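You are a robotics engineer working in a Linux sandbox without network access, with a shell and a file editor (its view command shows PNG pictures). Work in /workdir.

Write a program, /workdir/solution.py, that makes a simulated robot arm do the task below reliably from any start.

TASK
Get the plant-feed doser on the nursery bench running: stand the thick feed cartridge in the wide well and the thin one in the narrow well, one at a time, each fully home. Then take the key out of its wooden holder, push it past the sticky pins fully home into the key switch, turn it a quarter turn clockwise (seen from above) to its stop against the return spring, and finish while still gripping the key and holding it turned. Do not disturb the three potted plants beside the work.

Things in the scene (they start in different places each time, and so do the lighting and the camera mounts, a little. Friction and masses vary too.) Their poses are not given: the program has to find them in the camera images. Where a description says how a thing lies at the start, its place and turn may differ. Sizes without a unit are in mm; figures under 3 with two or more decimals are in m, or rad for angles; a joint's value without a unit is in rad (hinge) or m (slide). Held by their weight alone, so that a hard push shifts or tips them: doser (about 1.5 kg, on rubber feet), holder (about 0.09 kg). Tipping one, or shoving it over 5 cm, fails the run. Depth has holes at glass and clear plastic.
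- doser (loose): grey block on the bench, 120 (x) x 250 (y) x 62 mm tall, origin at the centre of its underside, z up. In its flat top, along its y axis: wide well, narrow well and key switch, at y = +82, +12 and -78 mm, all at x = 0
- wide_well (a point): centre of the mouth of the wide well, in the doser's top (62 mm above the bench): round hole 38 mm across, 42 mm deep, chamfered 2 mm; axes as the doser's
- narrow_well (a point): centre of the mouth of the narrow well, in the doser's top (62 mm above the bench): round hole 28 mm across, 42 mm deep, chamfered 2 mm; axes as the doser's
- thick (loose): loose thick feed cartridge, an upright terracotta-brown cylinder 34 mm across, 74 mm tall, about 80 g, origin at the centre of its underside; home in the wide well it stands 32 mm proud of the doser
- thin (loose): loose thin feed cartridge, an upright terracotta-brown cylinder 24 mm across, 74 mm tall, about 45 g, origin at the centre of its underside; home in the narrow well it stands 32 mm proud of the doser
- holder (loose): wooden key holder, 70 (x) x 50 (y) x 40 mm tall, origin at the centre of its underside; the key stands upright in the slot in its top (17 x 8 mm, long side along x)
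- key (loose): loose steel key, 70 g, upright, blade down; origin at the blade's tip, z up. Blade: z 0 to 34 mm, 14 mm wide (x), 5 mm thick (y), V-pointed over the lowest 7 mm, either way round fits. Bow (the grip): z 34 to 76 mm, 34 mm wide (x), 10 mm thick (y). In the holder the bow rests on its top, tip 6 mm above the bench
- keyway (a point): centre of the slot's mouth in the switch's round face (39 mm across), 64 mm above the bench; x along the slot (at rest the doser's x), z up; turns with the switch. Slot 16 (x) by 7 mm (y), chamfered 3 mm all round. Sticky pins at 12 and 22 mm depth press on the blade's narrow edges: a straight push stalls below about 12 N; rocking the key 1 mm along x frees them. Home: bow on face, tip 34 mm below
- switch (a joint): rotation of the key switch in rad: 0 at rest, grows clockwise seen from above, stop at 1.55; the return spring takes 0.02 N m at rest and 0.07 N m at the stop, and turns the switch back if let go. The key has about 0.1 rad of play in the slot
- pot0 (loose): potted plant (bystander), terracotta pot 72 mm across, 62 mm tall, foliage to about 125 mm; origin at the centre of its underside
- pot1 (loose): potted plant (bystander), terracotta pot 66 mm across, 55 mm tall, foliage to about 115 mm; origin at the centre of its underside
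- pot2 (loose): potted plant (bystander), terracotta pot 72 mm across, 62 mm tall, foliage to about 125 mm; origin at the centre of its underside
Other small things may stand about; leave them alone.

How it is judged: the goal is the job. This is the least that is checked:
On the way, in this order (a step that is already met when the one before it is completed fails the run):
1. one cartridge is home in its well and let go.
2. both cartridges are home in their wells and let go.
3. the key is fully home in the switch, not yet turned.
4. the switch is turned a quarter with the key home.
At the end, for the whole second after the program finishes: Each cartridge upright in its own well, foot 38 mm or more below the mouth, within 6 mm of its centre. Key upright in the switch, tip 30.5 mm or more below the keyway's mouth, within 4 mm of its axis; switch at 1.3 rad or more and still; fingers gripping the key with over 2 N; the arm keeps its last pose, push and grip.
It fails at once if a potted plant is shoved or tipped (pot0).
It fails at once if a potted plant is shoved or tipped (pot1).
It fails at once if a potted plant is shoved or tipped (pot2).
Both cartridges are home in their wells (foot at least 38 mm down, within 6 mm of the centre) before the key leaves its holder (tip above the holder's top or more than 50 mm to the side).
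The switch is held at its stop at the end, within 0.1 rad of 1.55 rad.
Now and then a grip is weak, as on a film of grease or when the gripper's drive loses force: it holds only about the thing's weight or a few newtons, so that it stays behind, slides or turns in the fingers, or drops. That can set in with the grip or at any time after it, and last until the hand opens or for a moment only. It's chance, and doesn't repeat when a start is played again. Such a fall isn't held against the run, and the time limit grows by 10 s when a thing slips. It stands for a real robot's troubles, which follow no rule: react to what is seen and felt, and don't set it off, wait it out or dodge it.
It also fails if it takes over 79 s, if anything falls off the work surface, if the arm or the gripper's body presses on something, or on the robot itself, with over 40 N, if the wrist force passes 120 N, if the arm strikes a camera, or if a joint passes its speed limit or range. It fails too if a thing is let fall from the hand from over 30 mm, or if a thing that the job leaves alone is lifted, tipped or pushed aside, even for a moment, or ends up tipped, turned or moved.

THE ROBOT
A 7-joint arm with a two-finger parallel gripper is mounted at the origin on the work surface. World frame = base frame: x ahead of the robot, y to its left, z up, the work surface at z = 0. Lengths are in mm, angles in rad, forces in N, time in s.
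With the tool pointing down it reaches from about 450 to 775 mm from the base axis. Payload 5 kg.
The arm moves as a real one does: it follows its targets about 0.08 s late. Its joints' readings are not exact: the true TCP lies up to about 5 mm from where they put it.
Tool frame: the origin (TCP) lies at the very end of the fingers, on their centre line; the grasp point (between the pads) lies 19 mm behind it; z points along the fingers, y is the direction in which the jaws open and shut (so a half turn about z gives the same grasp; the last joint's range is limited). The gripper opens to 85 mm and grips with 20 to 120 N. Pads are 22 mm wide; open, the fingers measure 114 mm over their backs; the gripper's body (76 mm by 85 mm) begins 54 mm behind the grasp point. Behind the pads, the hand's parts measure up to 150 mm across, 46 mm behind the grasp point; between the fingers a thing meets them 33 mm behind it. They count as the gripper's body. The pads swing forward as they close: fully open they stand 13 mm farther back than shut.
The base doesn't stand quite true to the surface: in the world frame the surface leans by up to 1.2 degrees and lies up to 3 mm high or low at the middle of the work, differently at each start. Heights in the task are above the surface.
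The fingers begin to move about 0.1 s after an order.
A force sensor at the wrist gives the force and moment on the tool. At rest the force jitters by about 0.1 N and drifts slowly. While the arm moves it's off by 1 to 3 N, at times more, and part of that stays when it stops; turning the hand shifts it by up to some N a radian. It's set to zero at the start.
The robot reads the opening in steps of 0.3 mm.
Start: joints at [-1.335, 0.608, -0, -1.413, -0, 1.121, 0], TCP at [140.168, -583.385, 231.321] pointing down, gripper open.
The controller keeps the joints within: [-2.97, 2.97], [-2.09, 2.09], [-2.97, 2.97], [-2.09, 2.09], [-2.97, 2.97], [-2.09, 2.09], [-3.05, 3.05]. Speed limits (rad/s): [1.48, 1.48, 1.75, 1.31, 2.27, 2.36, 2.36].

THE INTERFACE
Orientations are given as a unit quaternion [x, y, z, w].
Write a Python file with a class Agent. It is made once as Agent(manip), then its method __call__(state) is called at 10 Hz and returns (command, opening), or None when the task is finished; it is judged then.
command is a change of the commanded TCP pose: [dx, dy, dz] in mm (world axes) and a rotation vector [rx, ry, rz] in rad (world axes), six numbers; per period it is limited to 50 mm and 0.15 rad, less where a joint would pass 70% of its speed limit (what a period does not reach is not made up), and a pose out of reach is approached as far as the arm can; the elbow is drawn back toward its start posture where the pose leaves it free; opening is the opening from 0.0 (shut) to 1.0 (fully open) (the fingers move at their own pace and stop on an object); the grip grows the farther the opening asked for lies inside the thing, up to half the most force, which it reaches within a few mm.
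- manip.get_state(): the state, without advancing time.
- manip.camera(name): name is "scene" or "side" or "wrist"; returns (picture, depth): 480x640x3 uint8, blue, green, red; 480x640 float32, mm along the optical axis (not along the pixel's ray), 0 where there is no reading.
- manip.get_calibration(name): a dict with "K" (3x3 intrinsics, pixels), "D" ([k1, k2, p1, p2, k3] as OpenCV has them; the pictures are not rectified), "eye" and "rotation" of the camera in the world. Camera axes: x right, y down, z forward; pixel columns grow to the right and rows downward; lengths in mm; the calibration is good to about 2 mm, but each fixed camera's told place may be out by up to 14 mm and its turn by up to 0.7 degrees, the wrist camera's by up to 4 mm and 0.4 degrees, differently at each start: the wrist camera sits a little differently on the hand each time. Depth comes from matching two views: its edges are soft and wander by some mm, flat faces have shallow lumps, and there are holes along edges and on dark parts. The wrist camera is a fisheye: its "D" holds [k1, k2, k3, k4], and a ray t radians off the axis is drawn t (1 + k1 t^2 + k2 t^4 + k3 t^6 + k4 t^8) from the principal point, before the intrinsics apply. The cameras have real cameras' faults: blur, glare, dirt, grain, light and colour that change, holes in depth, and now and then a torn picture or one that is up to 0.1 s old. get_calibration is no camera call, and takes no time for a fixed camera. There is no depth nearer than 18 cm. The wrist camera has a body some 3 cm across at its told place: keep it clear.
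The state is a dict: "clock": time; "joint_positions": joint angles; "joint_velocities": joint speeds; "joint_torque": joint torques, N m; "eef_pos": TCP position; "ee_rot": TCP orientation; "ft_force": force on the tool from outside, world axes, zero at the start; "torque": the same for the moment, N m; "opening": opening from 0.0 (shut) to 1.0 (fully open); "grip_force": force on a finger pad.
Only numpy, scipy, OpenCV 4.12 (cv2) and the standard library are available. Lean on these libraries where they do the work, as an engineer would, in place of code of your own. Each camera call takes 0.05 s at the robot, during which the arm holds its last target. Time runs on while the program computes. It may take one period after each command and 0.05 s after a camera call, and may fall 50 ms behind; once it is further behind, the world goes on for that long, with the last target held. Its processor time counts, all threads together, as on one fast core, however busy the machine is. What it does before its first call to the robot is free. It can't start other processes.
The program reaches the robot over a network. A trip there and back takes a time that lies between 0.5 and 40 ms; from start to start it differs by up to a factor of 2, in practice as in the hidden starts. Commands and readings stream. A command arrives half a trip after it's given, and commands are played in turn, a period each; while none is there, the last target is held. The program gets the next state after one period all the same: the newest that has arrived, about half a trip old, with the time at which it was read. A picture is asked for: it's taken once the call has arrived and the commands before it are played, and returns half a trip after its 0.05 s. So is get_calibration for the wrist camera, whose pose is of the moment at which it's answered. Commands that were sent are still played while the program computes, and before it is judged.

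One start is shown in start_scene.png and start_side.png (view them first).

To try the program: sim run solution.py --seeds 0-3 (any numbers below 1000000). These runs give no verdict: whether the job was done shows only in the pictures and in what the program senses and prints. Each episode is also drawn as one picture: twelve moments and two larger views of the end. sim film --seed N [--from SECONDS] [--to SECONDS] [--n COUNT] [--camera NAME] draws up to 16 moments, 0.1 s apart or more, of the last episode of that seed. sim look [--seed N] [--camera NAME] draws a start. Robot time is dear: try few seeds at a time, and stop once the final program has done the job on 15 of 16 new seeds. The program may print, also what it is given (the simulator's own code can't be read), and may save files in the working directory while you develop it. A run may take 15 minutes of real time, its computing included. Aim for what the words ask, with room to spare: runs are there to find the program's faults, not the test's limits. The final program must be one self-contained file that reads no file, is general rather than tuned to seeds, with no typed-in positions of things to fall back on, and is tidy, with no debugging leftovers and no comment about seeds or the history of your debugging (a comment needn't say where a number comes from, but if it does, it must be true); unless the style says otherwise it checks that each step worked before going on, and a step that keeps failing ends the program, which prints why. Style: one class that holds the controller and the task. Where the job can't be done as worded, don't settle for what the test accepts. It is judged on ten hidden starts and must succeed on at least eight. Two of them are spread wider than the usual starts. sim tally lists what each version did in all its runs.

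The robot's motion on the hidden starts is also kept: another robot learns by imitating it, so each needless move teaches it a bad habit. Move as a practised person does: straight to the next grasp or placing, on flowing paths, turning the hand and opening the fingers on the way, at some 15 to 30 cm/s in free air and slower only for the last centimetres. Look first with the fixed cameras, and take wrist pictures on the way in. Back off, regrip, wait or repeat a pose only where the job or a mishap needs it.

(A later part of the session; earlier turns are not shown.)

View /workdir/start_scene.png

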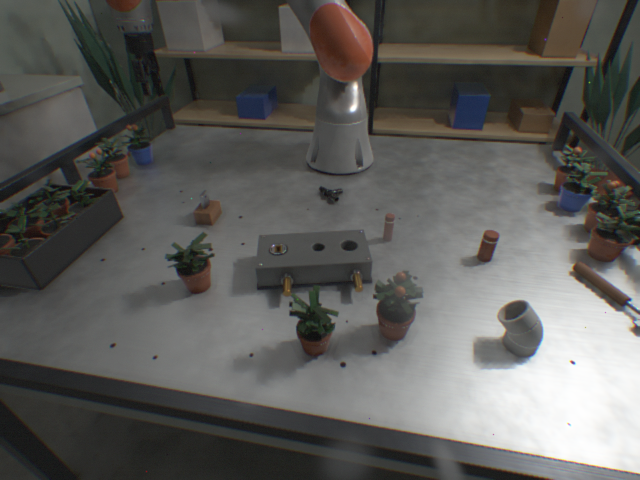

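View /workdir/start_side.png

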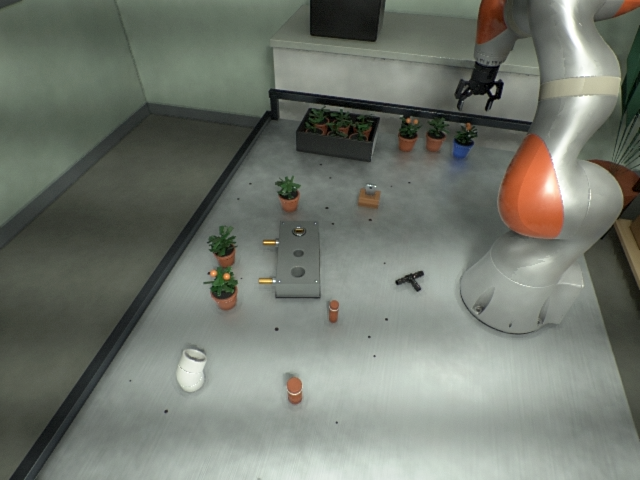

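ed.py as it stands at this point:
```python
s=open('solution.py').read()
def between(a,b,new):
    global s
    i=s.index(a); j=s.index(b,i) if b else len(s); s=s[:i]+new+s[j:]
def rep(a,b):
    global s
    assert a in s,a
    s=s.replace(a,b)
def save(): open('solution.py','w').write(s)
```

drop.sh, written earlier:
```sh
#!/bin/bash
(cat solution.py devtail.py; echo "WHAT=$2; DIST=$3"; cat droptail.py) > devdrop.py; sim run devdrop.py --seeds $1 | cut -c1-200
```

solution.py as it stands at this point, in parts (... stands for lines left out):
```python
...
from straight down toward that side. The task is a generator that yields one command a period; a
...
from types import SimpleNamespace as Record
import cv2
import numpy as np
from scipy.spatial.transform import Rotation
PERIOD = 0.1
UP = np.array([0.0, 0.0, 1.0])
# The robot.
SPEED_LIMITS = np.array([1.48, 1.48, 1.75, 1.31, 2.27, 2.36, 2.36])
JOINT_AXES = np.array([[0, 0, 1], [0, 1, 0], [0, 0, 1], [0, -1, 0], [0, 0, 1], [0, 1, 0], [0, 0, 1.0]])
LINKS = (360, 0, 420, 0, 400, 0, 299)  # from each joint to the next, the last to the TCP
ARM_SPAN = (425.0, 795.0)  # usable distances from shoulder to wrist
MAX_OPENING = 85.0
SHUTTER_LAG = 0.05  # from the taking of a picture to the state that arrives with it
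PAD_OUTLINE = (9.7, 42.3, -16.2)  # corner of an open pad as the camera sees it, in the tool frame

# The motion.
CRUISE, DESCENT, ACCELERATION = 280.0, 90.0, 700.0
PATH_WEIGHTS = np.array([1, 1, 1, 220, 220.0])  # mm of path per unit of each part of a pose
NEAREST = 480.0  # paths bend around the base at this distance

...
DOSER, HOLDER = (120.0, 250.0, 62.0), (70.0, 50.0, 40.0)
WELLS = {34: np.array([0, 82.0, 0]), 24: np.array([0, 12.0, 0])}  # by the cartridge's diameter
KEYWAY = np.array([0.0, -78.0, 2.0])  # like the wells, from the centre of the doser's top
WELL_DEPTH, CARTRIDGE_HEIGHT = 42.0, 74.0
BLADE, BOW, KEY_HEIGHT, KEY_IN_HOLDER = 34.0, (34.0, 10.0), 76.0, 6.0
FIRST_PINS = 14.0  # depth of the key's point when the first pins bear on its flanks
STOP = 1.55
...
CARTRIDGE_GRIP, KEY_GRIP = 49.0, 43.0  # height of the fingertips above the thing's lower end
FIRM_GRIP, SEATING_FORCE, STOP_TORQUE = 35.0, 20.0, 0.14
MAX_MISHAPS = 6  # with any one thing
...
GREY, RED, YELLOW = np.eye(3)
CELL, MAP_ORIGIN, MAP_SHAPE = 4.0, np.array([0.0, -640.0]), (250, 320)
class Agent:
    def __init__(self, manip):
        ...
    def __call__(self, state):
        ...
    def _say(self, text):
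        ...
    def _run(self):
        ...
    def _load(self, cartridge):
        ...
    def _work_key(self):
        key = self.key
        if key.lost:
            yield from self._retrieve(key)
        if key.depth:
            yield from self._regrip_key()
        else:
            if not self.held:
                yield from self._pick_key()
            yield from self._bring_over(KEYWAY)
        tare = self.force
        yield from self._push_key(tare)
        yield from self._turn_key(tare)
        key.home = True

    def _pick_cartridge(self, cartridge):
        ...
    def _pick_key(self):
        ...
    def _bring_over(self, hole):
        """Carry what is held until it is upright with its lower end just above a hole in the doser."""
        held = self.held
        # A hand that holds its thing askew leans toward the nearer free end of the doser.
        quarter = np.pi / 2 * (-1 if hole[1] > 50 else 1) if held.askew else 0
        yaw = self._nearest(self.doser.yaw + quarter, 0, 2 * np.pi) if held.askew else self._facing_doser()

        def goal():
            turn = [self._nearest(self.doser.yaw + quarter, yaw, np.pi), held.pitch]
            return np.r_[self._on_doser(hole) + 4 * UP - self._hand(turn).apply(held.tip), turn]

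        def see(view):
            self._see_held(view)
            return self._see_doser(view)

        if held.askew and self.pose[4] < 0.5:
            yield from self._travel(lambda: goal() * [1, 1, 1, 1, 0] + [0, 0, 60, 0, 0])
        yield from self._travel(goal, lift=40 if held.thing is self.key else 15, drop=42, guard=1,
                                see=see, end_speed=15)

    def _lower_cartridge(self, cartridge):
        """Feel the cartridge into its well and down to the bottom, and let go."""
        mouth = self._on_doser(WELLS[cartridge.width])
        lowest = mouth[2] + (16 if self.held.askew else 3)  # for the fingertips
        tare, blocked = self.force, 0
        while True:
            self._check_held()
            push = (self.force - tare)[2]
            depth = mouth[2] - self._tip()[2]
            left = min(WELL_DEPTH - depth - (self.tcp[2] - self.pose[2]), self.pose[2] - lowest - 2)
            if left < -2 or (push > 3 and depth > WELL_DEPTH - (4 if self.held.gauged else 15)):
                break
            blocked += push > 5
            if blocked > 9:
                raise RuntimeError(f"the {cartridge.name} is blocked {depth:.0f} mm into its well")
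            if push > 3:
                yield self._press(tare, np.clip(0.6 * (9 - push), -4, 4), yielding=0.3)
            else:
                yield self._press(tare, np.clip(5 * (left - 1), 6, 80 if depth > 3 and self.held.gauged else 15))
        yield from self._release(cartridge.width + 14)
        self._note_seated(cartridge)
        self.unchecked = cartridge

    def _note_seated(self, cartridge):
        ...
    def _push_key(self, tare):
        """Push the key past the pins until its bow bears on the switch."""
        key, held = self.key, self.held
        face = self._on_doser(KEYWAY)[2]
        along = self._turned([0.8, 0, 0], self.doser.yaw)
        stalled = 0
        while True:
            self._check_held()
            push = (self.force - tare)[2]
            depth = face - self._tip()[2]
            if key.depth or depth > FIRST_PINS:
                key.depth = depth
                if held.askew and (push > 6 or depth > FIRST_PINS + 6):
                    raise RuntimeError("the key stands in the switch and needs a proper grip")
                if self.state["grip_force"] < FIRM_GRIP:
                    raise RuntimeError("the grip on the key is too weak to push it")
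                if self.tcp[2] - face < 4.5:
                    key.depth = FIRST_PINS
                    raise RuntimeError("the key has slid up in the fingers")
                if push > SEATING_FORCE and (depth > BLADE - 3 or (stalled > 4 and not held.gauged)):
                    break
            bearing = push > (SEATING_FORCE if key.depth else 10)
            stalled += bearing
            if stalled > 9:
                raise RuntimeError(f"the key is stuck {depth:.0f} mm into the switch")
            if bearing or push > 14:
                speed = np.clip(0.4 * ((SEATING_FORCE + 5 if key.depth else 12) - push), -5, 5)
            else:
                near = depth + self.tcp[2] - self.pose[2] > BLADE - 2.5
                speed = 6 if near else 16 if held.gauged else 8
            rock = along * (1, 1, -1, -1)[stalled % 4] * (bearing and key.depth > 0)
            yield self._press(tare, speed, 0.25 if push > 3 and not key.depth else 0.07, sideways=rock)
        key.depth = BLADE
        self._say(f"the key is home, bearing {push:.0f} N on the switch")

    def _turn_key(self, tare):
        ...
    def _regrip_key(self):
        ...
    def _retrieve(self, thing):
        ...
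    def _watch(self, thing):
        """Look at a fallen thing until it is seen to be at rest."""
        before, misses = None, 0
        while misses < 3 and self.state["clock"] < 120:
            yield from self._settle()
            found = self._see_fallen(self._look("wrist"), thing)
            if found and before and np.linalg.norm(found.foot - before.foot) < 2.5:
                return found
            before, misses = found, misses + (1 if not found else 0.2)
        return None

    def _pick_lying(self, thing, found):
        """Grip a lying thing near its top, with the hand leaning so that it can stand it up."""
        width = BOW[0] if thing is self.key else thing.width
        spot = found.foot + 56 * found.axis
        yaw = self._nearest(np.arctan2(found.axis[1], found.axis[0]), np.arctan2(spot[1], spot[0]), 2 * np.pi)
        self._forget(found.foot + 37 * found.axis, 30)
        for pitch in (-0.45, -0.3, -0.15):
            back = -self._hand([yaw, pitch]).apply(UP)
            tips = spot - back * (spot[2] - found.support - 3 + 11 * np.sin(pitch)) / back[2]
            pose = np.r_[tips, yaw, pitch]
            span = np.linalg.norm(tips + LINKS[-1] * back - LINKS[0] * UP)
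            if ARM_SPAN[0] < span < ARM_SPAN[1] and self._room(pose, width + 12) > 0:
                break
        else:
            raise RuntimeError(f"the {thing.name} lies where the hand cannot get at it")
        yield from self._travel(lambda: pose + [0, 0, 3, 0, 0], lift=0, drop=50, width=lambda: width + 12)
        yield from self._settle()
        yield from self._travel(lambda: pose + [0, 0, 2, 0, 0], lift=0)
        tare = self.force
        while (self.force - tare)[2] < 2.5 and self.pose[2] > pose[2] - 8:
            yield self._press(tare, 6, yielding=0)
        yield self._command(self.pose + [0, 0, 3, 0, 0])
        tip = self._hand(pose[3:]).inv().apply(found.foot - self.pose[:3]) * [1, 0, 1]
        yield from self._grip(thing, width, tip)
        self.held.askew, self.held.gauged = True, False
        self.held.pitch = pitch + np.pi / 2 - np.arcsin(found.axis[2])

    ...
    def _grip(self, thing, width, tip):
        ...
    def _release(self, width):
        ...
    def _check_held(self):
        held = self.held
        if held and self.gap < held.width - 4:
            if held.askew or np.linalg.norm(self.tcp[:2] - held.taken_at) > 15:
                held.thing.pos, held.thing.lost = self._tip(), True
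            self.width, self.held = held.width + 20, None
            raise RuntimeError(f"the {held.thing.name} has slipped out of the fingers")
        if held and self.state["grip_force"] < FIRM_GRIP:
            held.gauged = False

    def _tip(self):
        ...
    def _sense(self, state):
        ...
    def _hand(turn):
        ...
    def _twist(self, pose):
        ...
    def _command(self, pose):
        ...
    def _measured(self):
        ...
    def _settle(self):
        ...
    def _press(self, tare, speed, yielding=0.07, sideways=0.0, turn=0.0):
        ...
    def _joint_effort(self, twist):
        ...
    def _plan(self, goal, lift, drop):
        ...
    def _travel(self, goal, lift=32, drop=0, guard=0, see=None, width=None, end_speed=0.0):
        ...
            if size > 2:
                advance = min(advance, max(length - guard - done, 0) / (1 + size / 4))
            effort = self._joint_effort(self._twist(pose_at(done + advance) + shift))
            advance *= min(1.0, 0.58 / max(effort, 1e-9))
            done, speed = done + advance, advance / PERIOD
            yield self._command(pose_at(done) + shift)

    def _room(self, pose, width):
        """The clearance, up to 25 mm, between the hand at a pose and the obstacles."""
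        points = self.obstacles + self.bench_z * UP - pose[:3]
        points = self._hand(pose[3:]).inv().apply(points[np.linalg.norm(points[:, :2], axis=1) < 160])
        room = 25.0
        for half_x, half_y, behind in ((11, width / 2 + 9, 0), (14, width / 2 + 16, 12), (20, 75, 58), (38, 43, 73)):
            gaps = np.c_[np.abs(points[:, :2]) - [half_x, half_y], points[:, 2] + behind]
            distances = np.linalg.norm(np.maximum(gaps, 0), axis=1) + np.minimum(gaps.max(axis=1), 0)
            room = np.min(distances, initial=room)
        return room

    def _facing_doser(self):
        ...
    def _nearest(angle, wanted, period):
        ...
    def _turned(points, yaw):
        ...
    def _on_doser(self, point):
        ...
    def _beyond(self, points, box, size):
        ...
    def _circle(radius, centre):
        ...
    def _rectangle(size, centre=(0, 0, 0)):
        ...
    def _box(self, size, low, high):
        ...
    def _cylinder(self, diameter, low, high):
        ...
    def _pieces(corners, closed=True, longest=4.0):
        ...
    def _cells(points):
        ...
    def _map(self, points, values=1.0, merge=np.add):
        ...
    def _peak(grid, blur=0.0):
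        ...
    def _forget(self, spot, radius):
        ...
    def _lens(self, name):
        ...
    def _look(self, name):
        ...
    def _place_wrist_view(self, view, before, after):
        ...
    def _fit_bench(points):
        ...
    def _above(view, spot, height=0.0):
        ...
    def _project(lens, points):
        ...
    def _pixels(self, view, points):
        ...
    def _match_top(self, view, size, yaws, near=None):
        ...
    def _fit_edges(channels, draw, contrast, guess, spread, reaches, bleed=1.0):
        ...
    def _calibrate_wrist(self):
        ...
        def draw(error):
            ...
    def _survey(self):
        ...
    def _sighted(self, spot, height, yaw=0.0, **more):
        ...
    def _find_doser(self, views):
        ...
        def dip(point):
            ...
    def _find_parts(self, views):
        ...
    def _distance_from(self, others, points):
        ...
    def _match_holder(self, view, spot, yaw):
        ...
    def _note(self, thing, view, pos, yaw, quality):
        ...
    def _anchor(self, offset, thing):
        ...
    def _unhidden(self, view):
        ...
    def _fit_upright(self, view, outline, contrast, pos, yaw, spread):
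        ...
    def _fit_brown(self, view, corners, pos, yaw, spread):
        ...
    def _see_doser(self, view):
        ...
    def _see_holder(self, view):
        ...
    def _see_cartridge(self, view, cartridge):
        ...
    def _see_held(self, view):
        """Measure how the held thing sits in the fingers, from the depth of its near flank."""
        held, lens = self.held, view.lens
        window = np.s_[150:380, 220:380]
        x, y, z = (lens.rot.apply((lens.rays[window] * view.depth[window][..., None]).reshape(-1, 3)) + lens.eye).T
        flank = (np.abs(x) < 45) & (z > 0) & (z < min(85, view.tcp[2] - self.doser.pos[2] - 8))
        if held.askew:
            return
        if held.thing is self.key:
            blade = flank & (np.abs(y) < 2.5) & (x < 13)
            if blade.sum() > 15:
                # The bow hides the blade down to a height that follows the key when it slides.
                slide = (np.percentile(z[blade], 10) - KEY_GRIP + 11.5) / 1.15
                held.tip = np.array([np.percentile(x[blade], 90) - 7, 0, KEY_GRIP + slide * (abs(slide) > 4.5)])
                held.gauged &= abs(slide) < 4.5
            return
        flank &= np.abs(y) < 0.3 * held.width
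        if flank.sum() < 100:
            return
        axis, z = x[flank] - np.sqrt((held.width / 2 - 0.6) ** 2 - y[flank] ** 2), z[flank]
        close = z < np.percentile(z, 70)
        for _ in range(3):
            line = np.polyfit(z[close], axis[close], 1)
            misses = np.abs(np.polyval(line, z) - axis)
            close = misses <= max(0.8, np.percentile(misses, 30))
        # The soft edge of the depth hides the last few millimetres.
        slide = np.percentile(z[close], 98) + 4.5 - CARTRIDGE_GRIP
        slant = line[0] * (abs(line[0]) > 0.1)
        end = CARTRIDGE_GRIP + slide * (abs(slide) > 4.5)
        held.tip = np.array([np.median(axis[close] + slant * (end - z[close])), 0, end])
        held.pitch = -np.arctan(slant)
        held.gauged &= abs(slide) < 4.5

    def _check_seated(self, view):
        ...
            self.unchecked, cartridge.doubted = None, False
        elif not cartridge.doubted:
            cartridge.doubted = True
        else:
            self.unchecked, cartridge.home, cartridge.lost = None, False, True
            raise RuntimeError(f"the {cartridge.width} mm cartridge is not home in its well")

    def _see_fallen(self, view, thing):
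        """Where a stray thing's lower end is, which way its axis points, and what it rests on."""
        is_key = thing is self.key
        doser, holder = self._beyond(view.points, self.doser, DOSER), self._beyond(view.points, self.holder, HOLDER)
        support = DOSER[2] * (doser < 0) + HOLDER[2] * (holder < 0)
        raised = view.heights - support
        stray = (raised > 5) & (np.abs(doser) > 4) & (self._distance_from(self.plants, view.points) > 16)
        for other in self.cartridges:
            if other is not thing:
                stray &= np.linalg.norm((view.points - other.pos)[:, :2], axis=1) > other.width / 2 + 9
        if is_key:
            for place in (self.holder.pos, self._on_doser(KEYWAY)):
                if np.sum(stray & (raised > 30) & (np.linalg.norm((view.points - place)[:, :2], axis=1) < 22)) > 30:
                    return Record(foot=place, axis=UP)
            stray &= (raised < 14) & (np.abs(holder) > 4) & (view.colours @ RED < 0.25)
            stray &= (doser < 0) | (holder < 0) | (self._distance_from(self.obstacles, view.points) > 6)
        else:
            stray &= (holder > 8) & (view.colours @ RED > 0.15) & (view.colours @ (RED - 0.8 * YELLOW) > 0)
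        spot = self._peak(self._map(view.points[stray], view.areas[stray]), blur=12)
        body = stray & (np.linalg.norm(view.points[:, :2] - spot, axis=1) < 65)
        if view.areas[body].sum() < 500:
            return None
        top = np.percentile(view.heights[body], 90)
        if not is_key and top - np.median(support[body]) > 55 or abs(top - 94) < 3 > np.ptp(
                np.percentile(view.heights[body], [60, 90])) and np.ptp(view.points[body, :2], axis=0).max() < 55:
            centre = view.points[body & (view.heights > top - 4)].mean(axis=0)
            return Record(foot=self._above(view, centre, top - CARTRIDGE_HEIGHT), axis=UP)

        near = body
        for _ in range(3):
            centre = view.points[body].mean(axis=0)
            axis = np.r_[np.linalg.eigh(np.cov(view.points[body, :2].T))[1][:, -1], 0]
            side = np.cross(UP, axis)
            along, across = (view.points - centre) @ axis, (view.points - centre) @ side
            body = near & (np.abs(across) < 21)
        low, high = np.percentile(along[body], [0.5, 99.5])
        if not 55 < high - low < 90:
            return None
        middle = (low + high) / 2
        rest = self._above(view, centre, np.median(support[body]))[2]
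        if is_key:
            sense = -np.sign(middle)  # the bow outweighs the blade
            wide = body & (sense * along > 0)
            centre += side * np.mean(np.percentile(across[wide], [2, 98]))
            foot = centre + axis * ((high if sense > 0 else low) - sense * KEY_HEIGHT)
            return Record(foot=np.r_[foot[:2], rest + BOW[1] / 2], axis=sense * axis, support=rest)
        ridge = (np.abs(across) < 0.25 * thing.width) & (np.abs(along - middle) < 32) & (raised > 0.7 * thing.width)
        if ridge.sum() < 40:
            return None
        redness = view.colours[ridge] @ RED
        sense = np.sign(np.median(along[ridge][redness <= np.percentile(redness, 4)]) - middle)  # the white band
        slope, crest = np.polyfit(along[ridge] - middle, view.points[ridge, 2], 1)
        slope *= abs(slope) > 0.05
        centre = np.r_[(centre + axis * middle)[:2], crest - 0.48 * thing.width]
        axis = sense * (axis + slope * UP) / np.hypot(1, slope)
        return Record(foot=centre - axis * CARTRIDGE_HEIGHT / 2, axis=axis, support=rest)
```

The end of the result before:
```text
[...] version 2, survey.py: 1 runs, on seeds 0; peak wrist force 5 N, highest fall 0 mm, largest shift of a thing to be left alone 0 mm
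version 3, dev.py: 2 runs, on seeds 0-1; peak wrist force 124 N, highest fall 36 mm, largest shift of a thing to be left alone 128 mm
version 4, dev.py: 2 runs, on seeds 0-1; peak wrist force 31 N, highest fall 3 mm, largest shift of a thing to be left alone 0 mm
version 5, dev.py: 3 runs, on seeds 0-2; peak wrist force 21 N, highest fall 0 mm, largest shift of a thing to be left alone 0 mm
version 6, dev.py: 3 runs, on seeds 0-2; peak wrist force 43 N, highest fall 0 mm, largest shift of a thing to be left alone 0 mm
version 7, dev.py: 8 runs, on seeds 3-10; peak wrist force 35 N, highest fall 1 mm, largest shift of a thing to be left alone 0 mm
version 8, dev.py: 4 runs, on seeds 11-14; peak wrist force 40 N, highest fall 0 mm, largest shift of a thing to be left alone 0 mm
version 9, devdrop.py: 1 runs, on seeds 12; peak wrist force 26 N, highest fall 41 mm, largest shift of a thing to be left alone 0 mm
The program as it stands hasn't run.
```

```bash
cd /workdir && cat -n solution.py | sed -n 724,790p; cat -n solution.py | sed -n 1000,1100p; cat droptail.py; cat rep.py
```

View /workdir/start_scene.png

```text
   724	    def _survey(self):
   725	        """Find the things and map the obstacles with the two fixed cameras."""
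   726	        self.lenses.update((name, self._lens(name)) for name in ("side", "scene"))
   727	        for _ in range(4):
   728	            views = [self._look("side"), self._look("scene")]
   729	            if self._find_doser(views) and self._find_parts(views):
   730	                break
   731	        else:
   732	            raise RuntimeError("the fixed cameras do not show the doser, the cartridges and the holder")
   733	        points = np.vstack([np.c_[view.points[:, :2], view.heights][view.heights > 25] for view in views])
   734	        self.obstacles = points[cv2.blur(self._map(points), (3, 3))[self._cells(points)] > 1]
   735	
   736	    def _sighted(self, spot, height, yaw=0.0, **more):
   737	        """A thing whose place is known only roughly. levels gathers its heights in wrist pictures."""
   738	        pos = np.r_[spot[:2], self.bench_z + height]
   739	        return Record(pos=pos, rough=pos, yaw=yaw, levels=[], **more)
   740	
   741	    def _find_doser(self, views):
   742	        """Find the doser, and shift both views so that they agree on its place."""
   743	        tops = [self._match_top(view, DOSER, np.arange(-1.6, 1.5, 0.07)) for view in views]
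   744	        if min(top.score for top in tops) < 0.4 or np.linalg.norm((tops[0].pos - tops[1].pos)[:2]) > 60:
   745	            return False
   746	        self.doser = self._sighted((tops[0].pos + tops[1].pos) / 2, DOSER[2], tops[0].yaw)
   747	        for view, top in zip(views, tops):
   748	            offset = (self.doser.pos - top.pos) * [1, 1, 0]
   749	            view.points, view.eye = view.points + offset, view.eye + offset
   750	            view.plane[2] -= view.plane @ offset
   751	
   752	        def dip(point):
   753	            heights = [view.heights[np.linalg.norm((view.points - point)[:, :2], axis=1) < 16] for view in views]
   754	            return np.sum(np.maximum(DOSER[2] - 4 - np.concatenate(heights), 0))
   755	
   756	        if dip(self._on_doser(-WELLS[34])) > dip(self._on_doser(WELLS[34])):
   757	            self.doser.yaw = self._nearest(self.doser.yaw + np.pi, 0, 2 * np.pi)
   758	        return True
   759	
   760	    def _find_parts(self, views):
   761	        """Find the cartridges and the holder: the brown things that no foliage stands over."""
   762	        brown, self.plants = [], []
   763	        for view in views:
   764	            radius = np.linalg.norm(view.points[:, :2], axis=1)
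   765	            self.plants.append(view.points[(view.heights > 92) & (radius > 350)])
   766	            keep = ((view.colours @ RED > 0.2) & (view.colours @ (RED - 0.8 * YELLOW) > 0)
   767	                    & (view.heights > 15) & (view.heights < 88) & (radius > 350) & (radius < 820)
   768	                    & (self._beyond(view.points, self.doser, DOSER) > 8)
   769	                    & (self._distance_from(self.plants[-1], view.points) > 24))
   770	            brown.append(np.c_[view.points[:, :2], view.heights, view.areas][keep])
   771	        brown, self.plants = np.vstack(brown), self.plants[0]
   772	        status = dict(home=False, lost=False, doubted=False, mishaps=0)
   773	        self.cartridges, self.key = [], Record(name="key", depth=0.0, **status)
   774	        for _ in WELLS:
   775	            upper = brown[:, 3] * (brown[:, 2] > HOLDER[2] + 8)
   776	            spot = self._peak(self._map(brown, upper), blur=10)
   777	            near = np.linalg.norm(brown[:, :2] - spot, axis=1) < 32
   778	            if upper[near].sum() < 150:
   779	                return False
   780	            self.cartridges.append(self._sighted(spot, 0, name="cartridge", width=34, **status))
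   781	            brown = brown[~near]
   782	        spot = self._peak(self._map(brown, brown[:, 3] * np.sign(HOLDER[2] + 8 - brown[:, 2])), blur=20)
   783	        if brown[np.linalg.norm(brown[:, :2] - spot, axis=1) < 45, 3].sum() < 1000:
   784	            return False
   785	        matches = {yaw: [self._match_holder(view, spot, yaw) for view in views]
   786	                   for yaw in np.arange(-1.6, 1.5, 0.08)}
   787	        yaw = min(matches, key=lambda yaw: np.prod([1 - score for score, _ in matches[yaw]]))
   788	        self.holder = self._sighted(max(matches[yaw], key=lambda match: match[0])[1], HOLDER[2], yaw)
   789	        return True
   790	
  1000	            body = near & (np.abs(across) < 21)
  1001	        low, high = np.percentile(along[body], [0.5, 99.5])
  1002	        if not 55 < high - low < 90:
  1003	            return None
  1004	        middle = (low + high) / 2
  1005	        rest = self._above(view, centre, np.median(support[body]))[2]
  1006	        if is_key:
  1007	            sense = -np.sign(middle)  # the bow outweighs the blade
  1008	            wide = body & (sense * along > 0)
  1009	            centre += side * np.mean(np.percentile(across[wide], [2, 98]))
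  1010	            foot = centre + axis * ((high if sense > 0 else low) - sense * KEY_HEIGHT)
  1011	            return Record(foot=np.r_[foot[:2], rest + BOW[1] / 2], axis=sense * axis, support=rest)
  1012	        ridge = (np.abs(across) < 0.25 * thing.width) & (np.abs(along - middle) < 32) & (raised > 0.7 * thing.width)
  1013	        if ridge.sum() < 40:
  1014	            return None
  1015	        redness = view.colours[ridge] @ RED
  1016	        sense = np.sign(np.median(along[ridge][redness <= np.percentile(redness, 4)]) - middle)  # the white band
  1017	        slope, crest = np.polyfit(along[ridge] - middle, view.points[ridge, 2], 1)
  1018	        slope *= abs(slope) > 0.05
  1019	        centre = np.r_[(centre + axis * middle)[:2], crest - 0.48 * thing.width]
  1020	        axis = sense * (axis + slope * UP) / np.hypot(1, slope)
  1021	        return Record(foot=centre - axis * CARTRIDGE_HEIGHT / 2, axis=axis, support=rest)

_B2=Agent
class Agent(_B2):
    n=0; dropped=False
    def __call__(s,st):
        c=super().__call__(st)
        h=s.held
        if c is not None and h and not s.dropped and (h.thing is s.key if WHAT=='key' else h.width==WHAT) and np.linalg.norm(s.tcp[:2]-h.taken_at)>DIST:
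            s.dropped=True; s.n=2; s.w=h.width; print('   DROP at',s.tcp.round())
        if s.n>0 and c is not None:
            s.n-=1; return c[0],(s.w+1)/85
        return c
import pickle,sys,numpy as np,cv2,time,glob,io,contextlib
np.set_printoptions(suppress=True,linewidth=200)
import solution as S
from show import load
class P:
    def __init__(s,d): s.d=d; s.i=0; s.k='a'; s.cal=dict(d['cal'][::-1])
    def get_calibration(s,n): return s.cal[n]
    def get_state(s): return s.d['pics'][s.i][s.k]
    def camera(s,n):
        p=s.d['pics'][s.i]; s.k='b'; return p['im'],p['d']
def agent(key):
    d=load(key); m=P(d); a=S.Agent(m); a._sense(d['log'][0])
    with contextlib.redirect_stdout(io.StringIO()): a._calibrate_wrist()
    return d,a
def view(d,a,i):
    p=d['pics'][i]; a.manip.i=i; a.manip.k='a'
    for k,v in p['me'].items():
        if k!='level': setattr(a,k,pickle.loads(v))
    a._sense(p['a']); a.trail=[(l['clock'],l['eef_pos'],l['ee_rot']) for l in d['log'] if l['clock']<=p['a']['clock']]
    return a._look(p['name'])
def at(d,t): return int(np.argmin([abs(p['b']['clock']-t) for p in d['pics']]))
def overlay(p,v,z=1):
    im=cv2.resize(p['im'],None,fx=z,fy=z,interpolation=cv2.INTER_CUBIC)
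    if getattr(v,'drawn',None):
        for q,s,o in zip(v.drawn[0].mean(1),*v.drawn[1:]): cv2.circle(im,tuple(((q+.5)*z-.5).round().astype(int).tolist()),1,(0,255,0) if o else (0,0,255) if s else (255,0,0),-1)
    return im
def sheet(ims,n,name='w',f=1):
    ims=ims+[ims[0]*0]*(-len(ims)%n); cv2.imwrite('pics/%s.png'%name,cv2.resize(np.vstack([np.hstack(ims[i:i+n]) for i in range(0,len(ims),n)]),None,fx=f,fy=f,interpolation=cv2.INTER_AREA))
```

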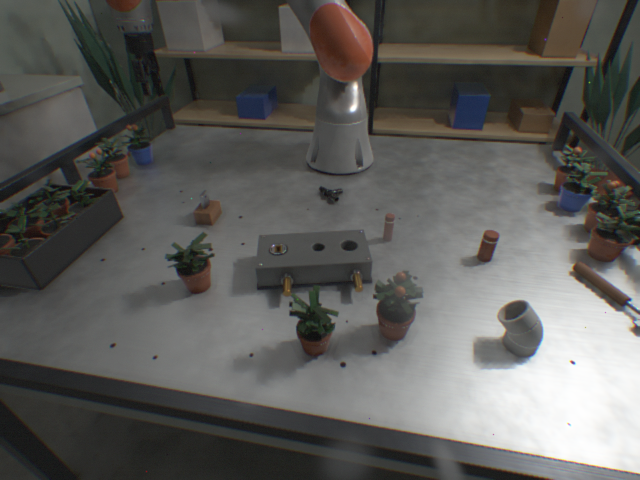

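```bash
cd /workdir && cp solution.py v9.py && cat > e1.py <<'EOF'
from ed import *
between("        if key.depth:\n            yield from self._regrip_key()","        tare = self.force\n        yield from self._push_key(tare)",
'''        if not key.depth:
            if not self.held:
                yield from self._pick_key()
            yield from self._bring_over(KEYWAY)
            if self.held.askew:
                yield from self._push_key(self.force)
        if key.depth:
            yield from self._regrip_key()
''')
between("        held = self.held\n        # A hand that holds","        def see(view):",
'''        held = self.held

        def pose(turn):
            hand = [self.doser.yaw + turn, held.pitch]
            return np.r_[self._on_doser(hole) + 4 * UP - self._hand(hand).apply(held.tip), hand]

        turn = self._find_lean(pose) if held.askew else self._facing_doser() - self.doser.yaw

''')
between("        if held.askew and self.pose[4] < 0.5:","    def _lower_cartridge",
'''        if held.askew and self.pose[4] < 0.5:
            yield from self._travel(lambda: pose(turn) * [1, 1, 1, 1, 0] + [0, 0, 60, 0, 0])
        yield from self._travel(lambda: pose(turn), lift=40 if held.thing is self.key else 15, drop=42, guard=1,
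                                see=see, end_speed=15)

    def _find_lean(self, pose):
        """The turn from the doser's x at which a leaning hand is in reach and has the most room."""
        is_key = self.held.thing is self.key
        outward = np.arctan2(pose(0)[1], pose(0)[0]) - self.doser.yaw
        sides = (outward - np.pi / 2, outward + np.pi / 2)
        if is_key:
            turns = [self._nearest(np.pi / 2, side, np.pi) for side in sides]
        else:
            turns = [side + more for side in sides for more in np.linspace(-0.75, 0.75, 7)]
        sunk = (4 + (FIRST_PINS + 3 if is_key else WELL_DEPTH - 6)) * np.r_[UP, 0, 0]
        rooms = {turn: self._room(pose(turn) - sunk, self.gap + 14) for turn in turns if self._in_reach(pose(turn))}
        if max(rooms.values(), default=0) <= 0:
            raise RuntimeError(f"there is no room to stand the {self.held.thing.name} up")
        return max(rooms, key=lambda turn: rooms[turn] - 2 * abs(self.doser.yaw + turn - self.pose[3]))

''')
rep('''        """Push the key past the pins until its bow bears on the switch."""''',
'''        """Push the key past the pins until its bow bears on the switch; if held askew, until it stands."""''')
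rep('''                if held.askew and (push > 6 or depth > FIRST_PINS + 6):
                    raise RuntimeError("the key stands in the switch and needs a proper grip")
''','''                if held.askew and (push > 6 or depth > FIRST_PINS + 3):
                    return
''')
between("        before, misses = None, 0","    def _pick_lying",
'''        before = None
        for count in range(12):
            yield from self._settle()
            found = self._see_stray(self._look("wrist"), thing)
            if found and before and np.linalg.norm(found.foot - before.foot) < 2.5:
                return found
            if count and not found and not before:
                break
            before = found
        return None

''')
between("            span = np.linalg.norm(tips + LINKS","        else:\n            raise RuntimeError(f\"the {thing.name} lies where",
'''            if self._in_reach(pose) and self._room(pose, width + 12) > 0:
                break
''')
between("        yield from self._travel(lambda: pose + [0, 0, 3, 0, 0], lift=0, drop=50","        yield self._command(self.pose + [0, 0, 3",
'''        yield from self._travel(lambda: pose, lift=0, drop=50, width=lambda: width + 12)
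        yield from self._settle()
        tare = self.force
        while (self.force - tare)[2] < 2.5 and self.pose[2] > pose[2] - 13:
            yield self._press(tare, 6, yielding=0)
''')
between("    def _room(self","            gaps = np.c_",
'''    def _in_reach(self, pose):
        wrist = pose[:3] - self._hand(pose[3:]).apply(LINKS[-1] * UP)
        return ARM_SPAN[0] < np.linalg.norm(wrist - LINKS[0] * UP) < ARM_SPAN[1]

    def _room(self, pose, width):
        """The clearance, up to 25 mm, between the hand at a pose and the obstacles."""
        points = self.obstacles + self.bench_z * UP - pose[:3]
        near = np.linalg.norm(points[:, :2], axis=1) < 160 + 160 * abs(pose[4])
        points = self._hand(pose[3:]).inv().apply(points[near])
        room = 25.0
        for half_x, half_y, behind in ((11, width / 2 + 9, 0), (14, width / 2 + 16, 12), *HAND_BODY):
''')
rep('''PAD_OUTLINE =''','''HAND_BODY = ((20, 75, 58), (38, 43, 73), (55, 55, 150))  # half widths in x and y, from this far behind the TCP
PAD_OUTLINE =''')
rep('''        brown, self.plants = [], []
''','''        brown = []
''')
rep('''            self.plants.append(view.points[(view.heights > 92) & (radius > 350)])
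''','''            view.foliage = view.points[(view.heights > 92) & (radius > 350)]
''')
rep("self._distance_from(self.plants[-1], view.points)","self._distance_from(view.foliage, view.points)")
rep("np.vstack(brown), self.plants[0]","np.vstack(brown), views[0].foliage")
rep('''        if held.askew:
            return
        if held.thing is self.key:
            blade''','''        if held.thing is self.key:
            blade''')
rep('''            self._see_held(view)
            return self._see_doser(view)''','''            if not held.askew:
                self._see_held(view)
            return self._see_doser(view)''')
rep("def _see_fallen(","def _see_stray(")
between("        top = np.percentile(view.heights[body], 90)","        near = body",
'''        top = np.percentile(view.heights[body], 90)
        crown = view.points[body & (view.heights > top - 4), :2]
        if not is_key and top > CARTRIDGE_HEIGHT - 5 and np.linalg.norm(crown.std(axis=0)) < 16:
            return Record(foot=self._above(view, crown.mean(axis=0), top - CARTRIDGE_HEIGHT), axis=UP)

''')
save()
EOF
python3 e1.py; sed -i 's/_see_fallen/_see_stray/g' devtail.py; ./drop.sh 12 34 120
```

```text
seed 12: ran (31.21 s, 0.33 s of it while the program computed)
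  peaks (forces smoothed over 0.04 s; joint_speed as a share of its limit): {'wrist_N': 39.22, 'joint_speed': 0.57}
  printed:
    log r_1213.94_189.67
    [ 4.7 s]    cartridge d=[-1.2 -8.6 -1.7] drift 0.4 q 0.83 True
       DROP at [631. 196. 177.]
    [ 7.4 s] the cartridge has slipped out of the fingers
    [ 9.0 s]    fallen {'foot': array([667.8 , 177.71,  17.62]), 'axis': array([0., 0., 1.])}
    [ 9.4 s]    fallen {'foot': array([667.75, 177.47,  17.77]), 'axis': array([0., 0., 1.])}
    [11.1 s]    cartridge d=[0.2 0.5 0.3] drift 0.1 q 0.76 True
    [14.3 s]    held [-0.5  0.  49. ] pitch 0.00 True
    [14.3 s]    doser d=[ 0.6 -0.3 -0.9] drift 0.2 q 0.77 True
    [17.1 s] the 24 mm cartridge is home
    [18.9 s]    holder d=[-10.3  -5.    0.1] drift 0.3 q 0.87 True
    [22.4 s]    held [ 0.  0. 43.] pitch 0.00 False
    [22.4 s]    doser d=[-0.  -0.6 -0. ] drift 0.2 q 0.72 True
    [27.4 s] the key is home, bearing 40 N on the switch
    [29.9 s] the stop is felt after 1.78 rad, with 0.35 N m
    [29.9 s] done: both cartridges are home and the key is held at the stop
seed 12 drawn, picture: /workdir/pics/film_33_12.png
1 run
```

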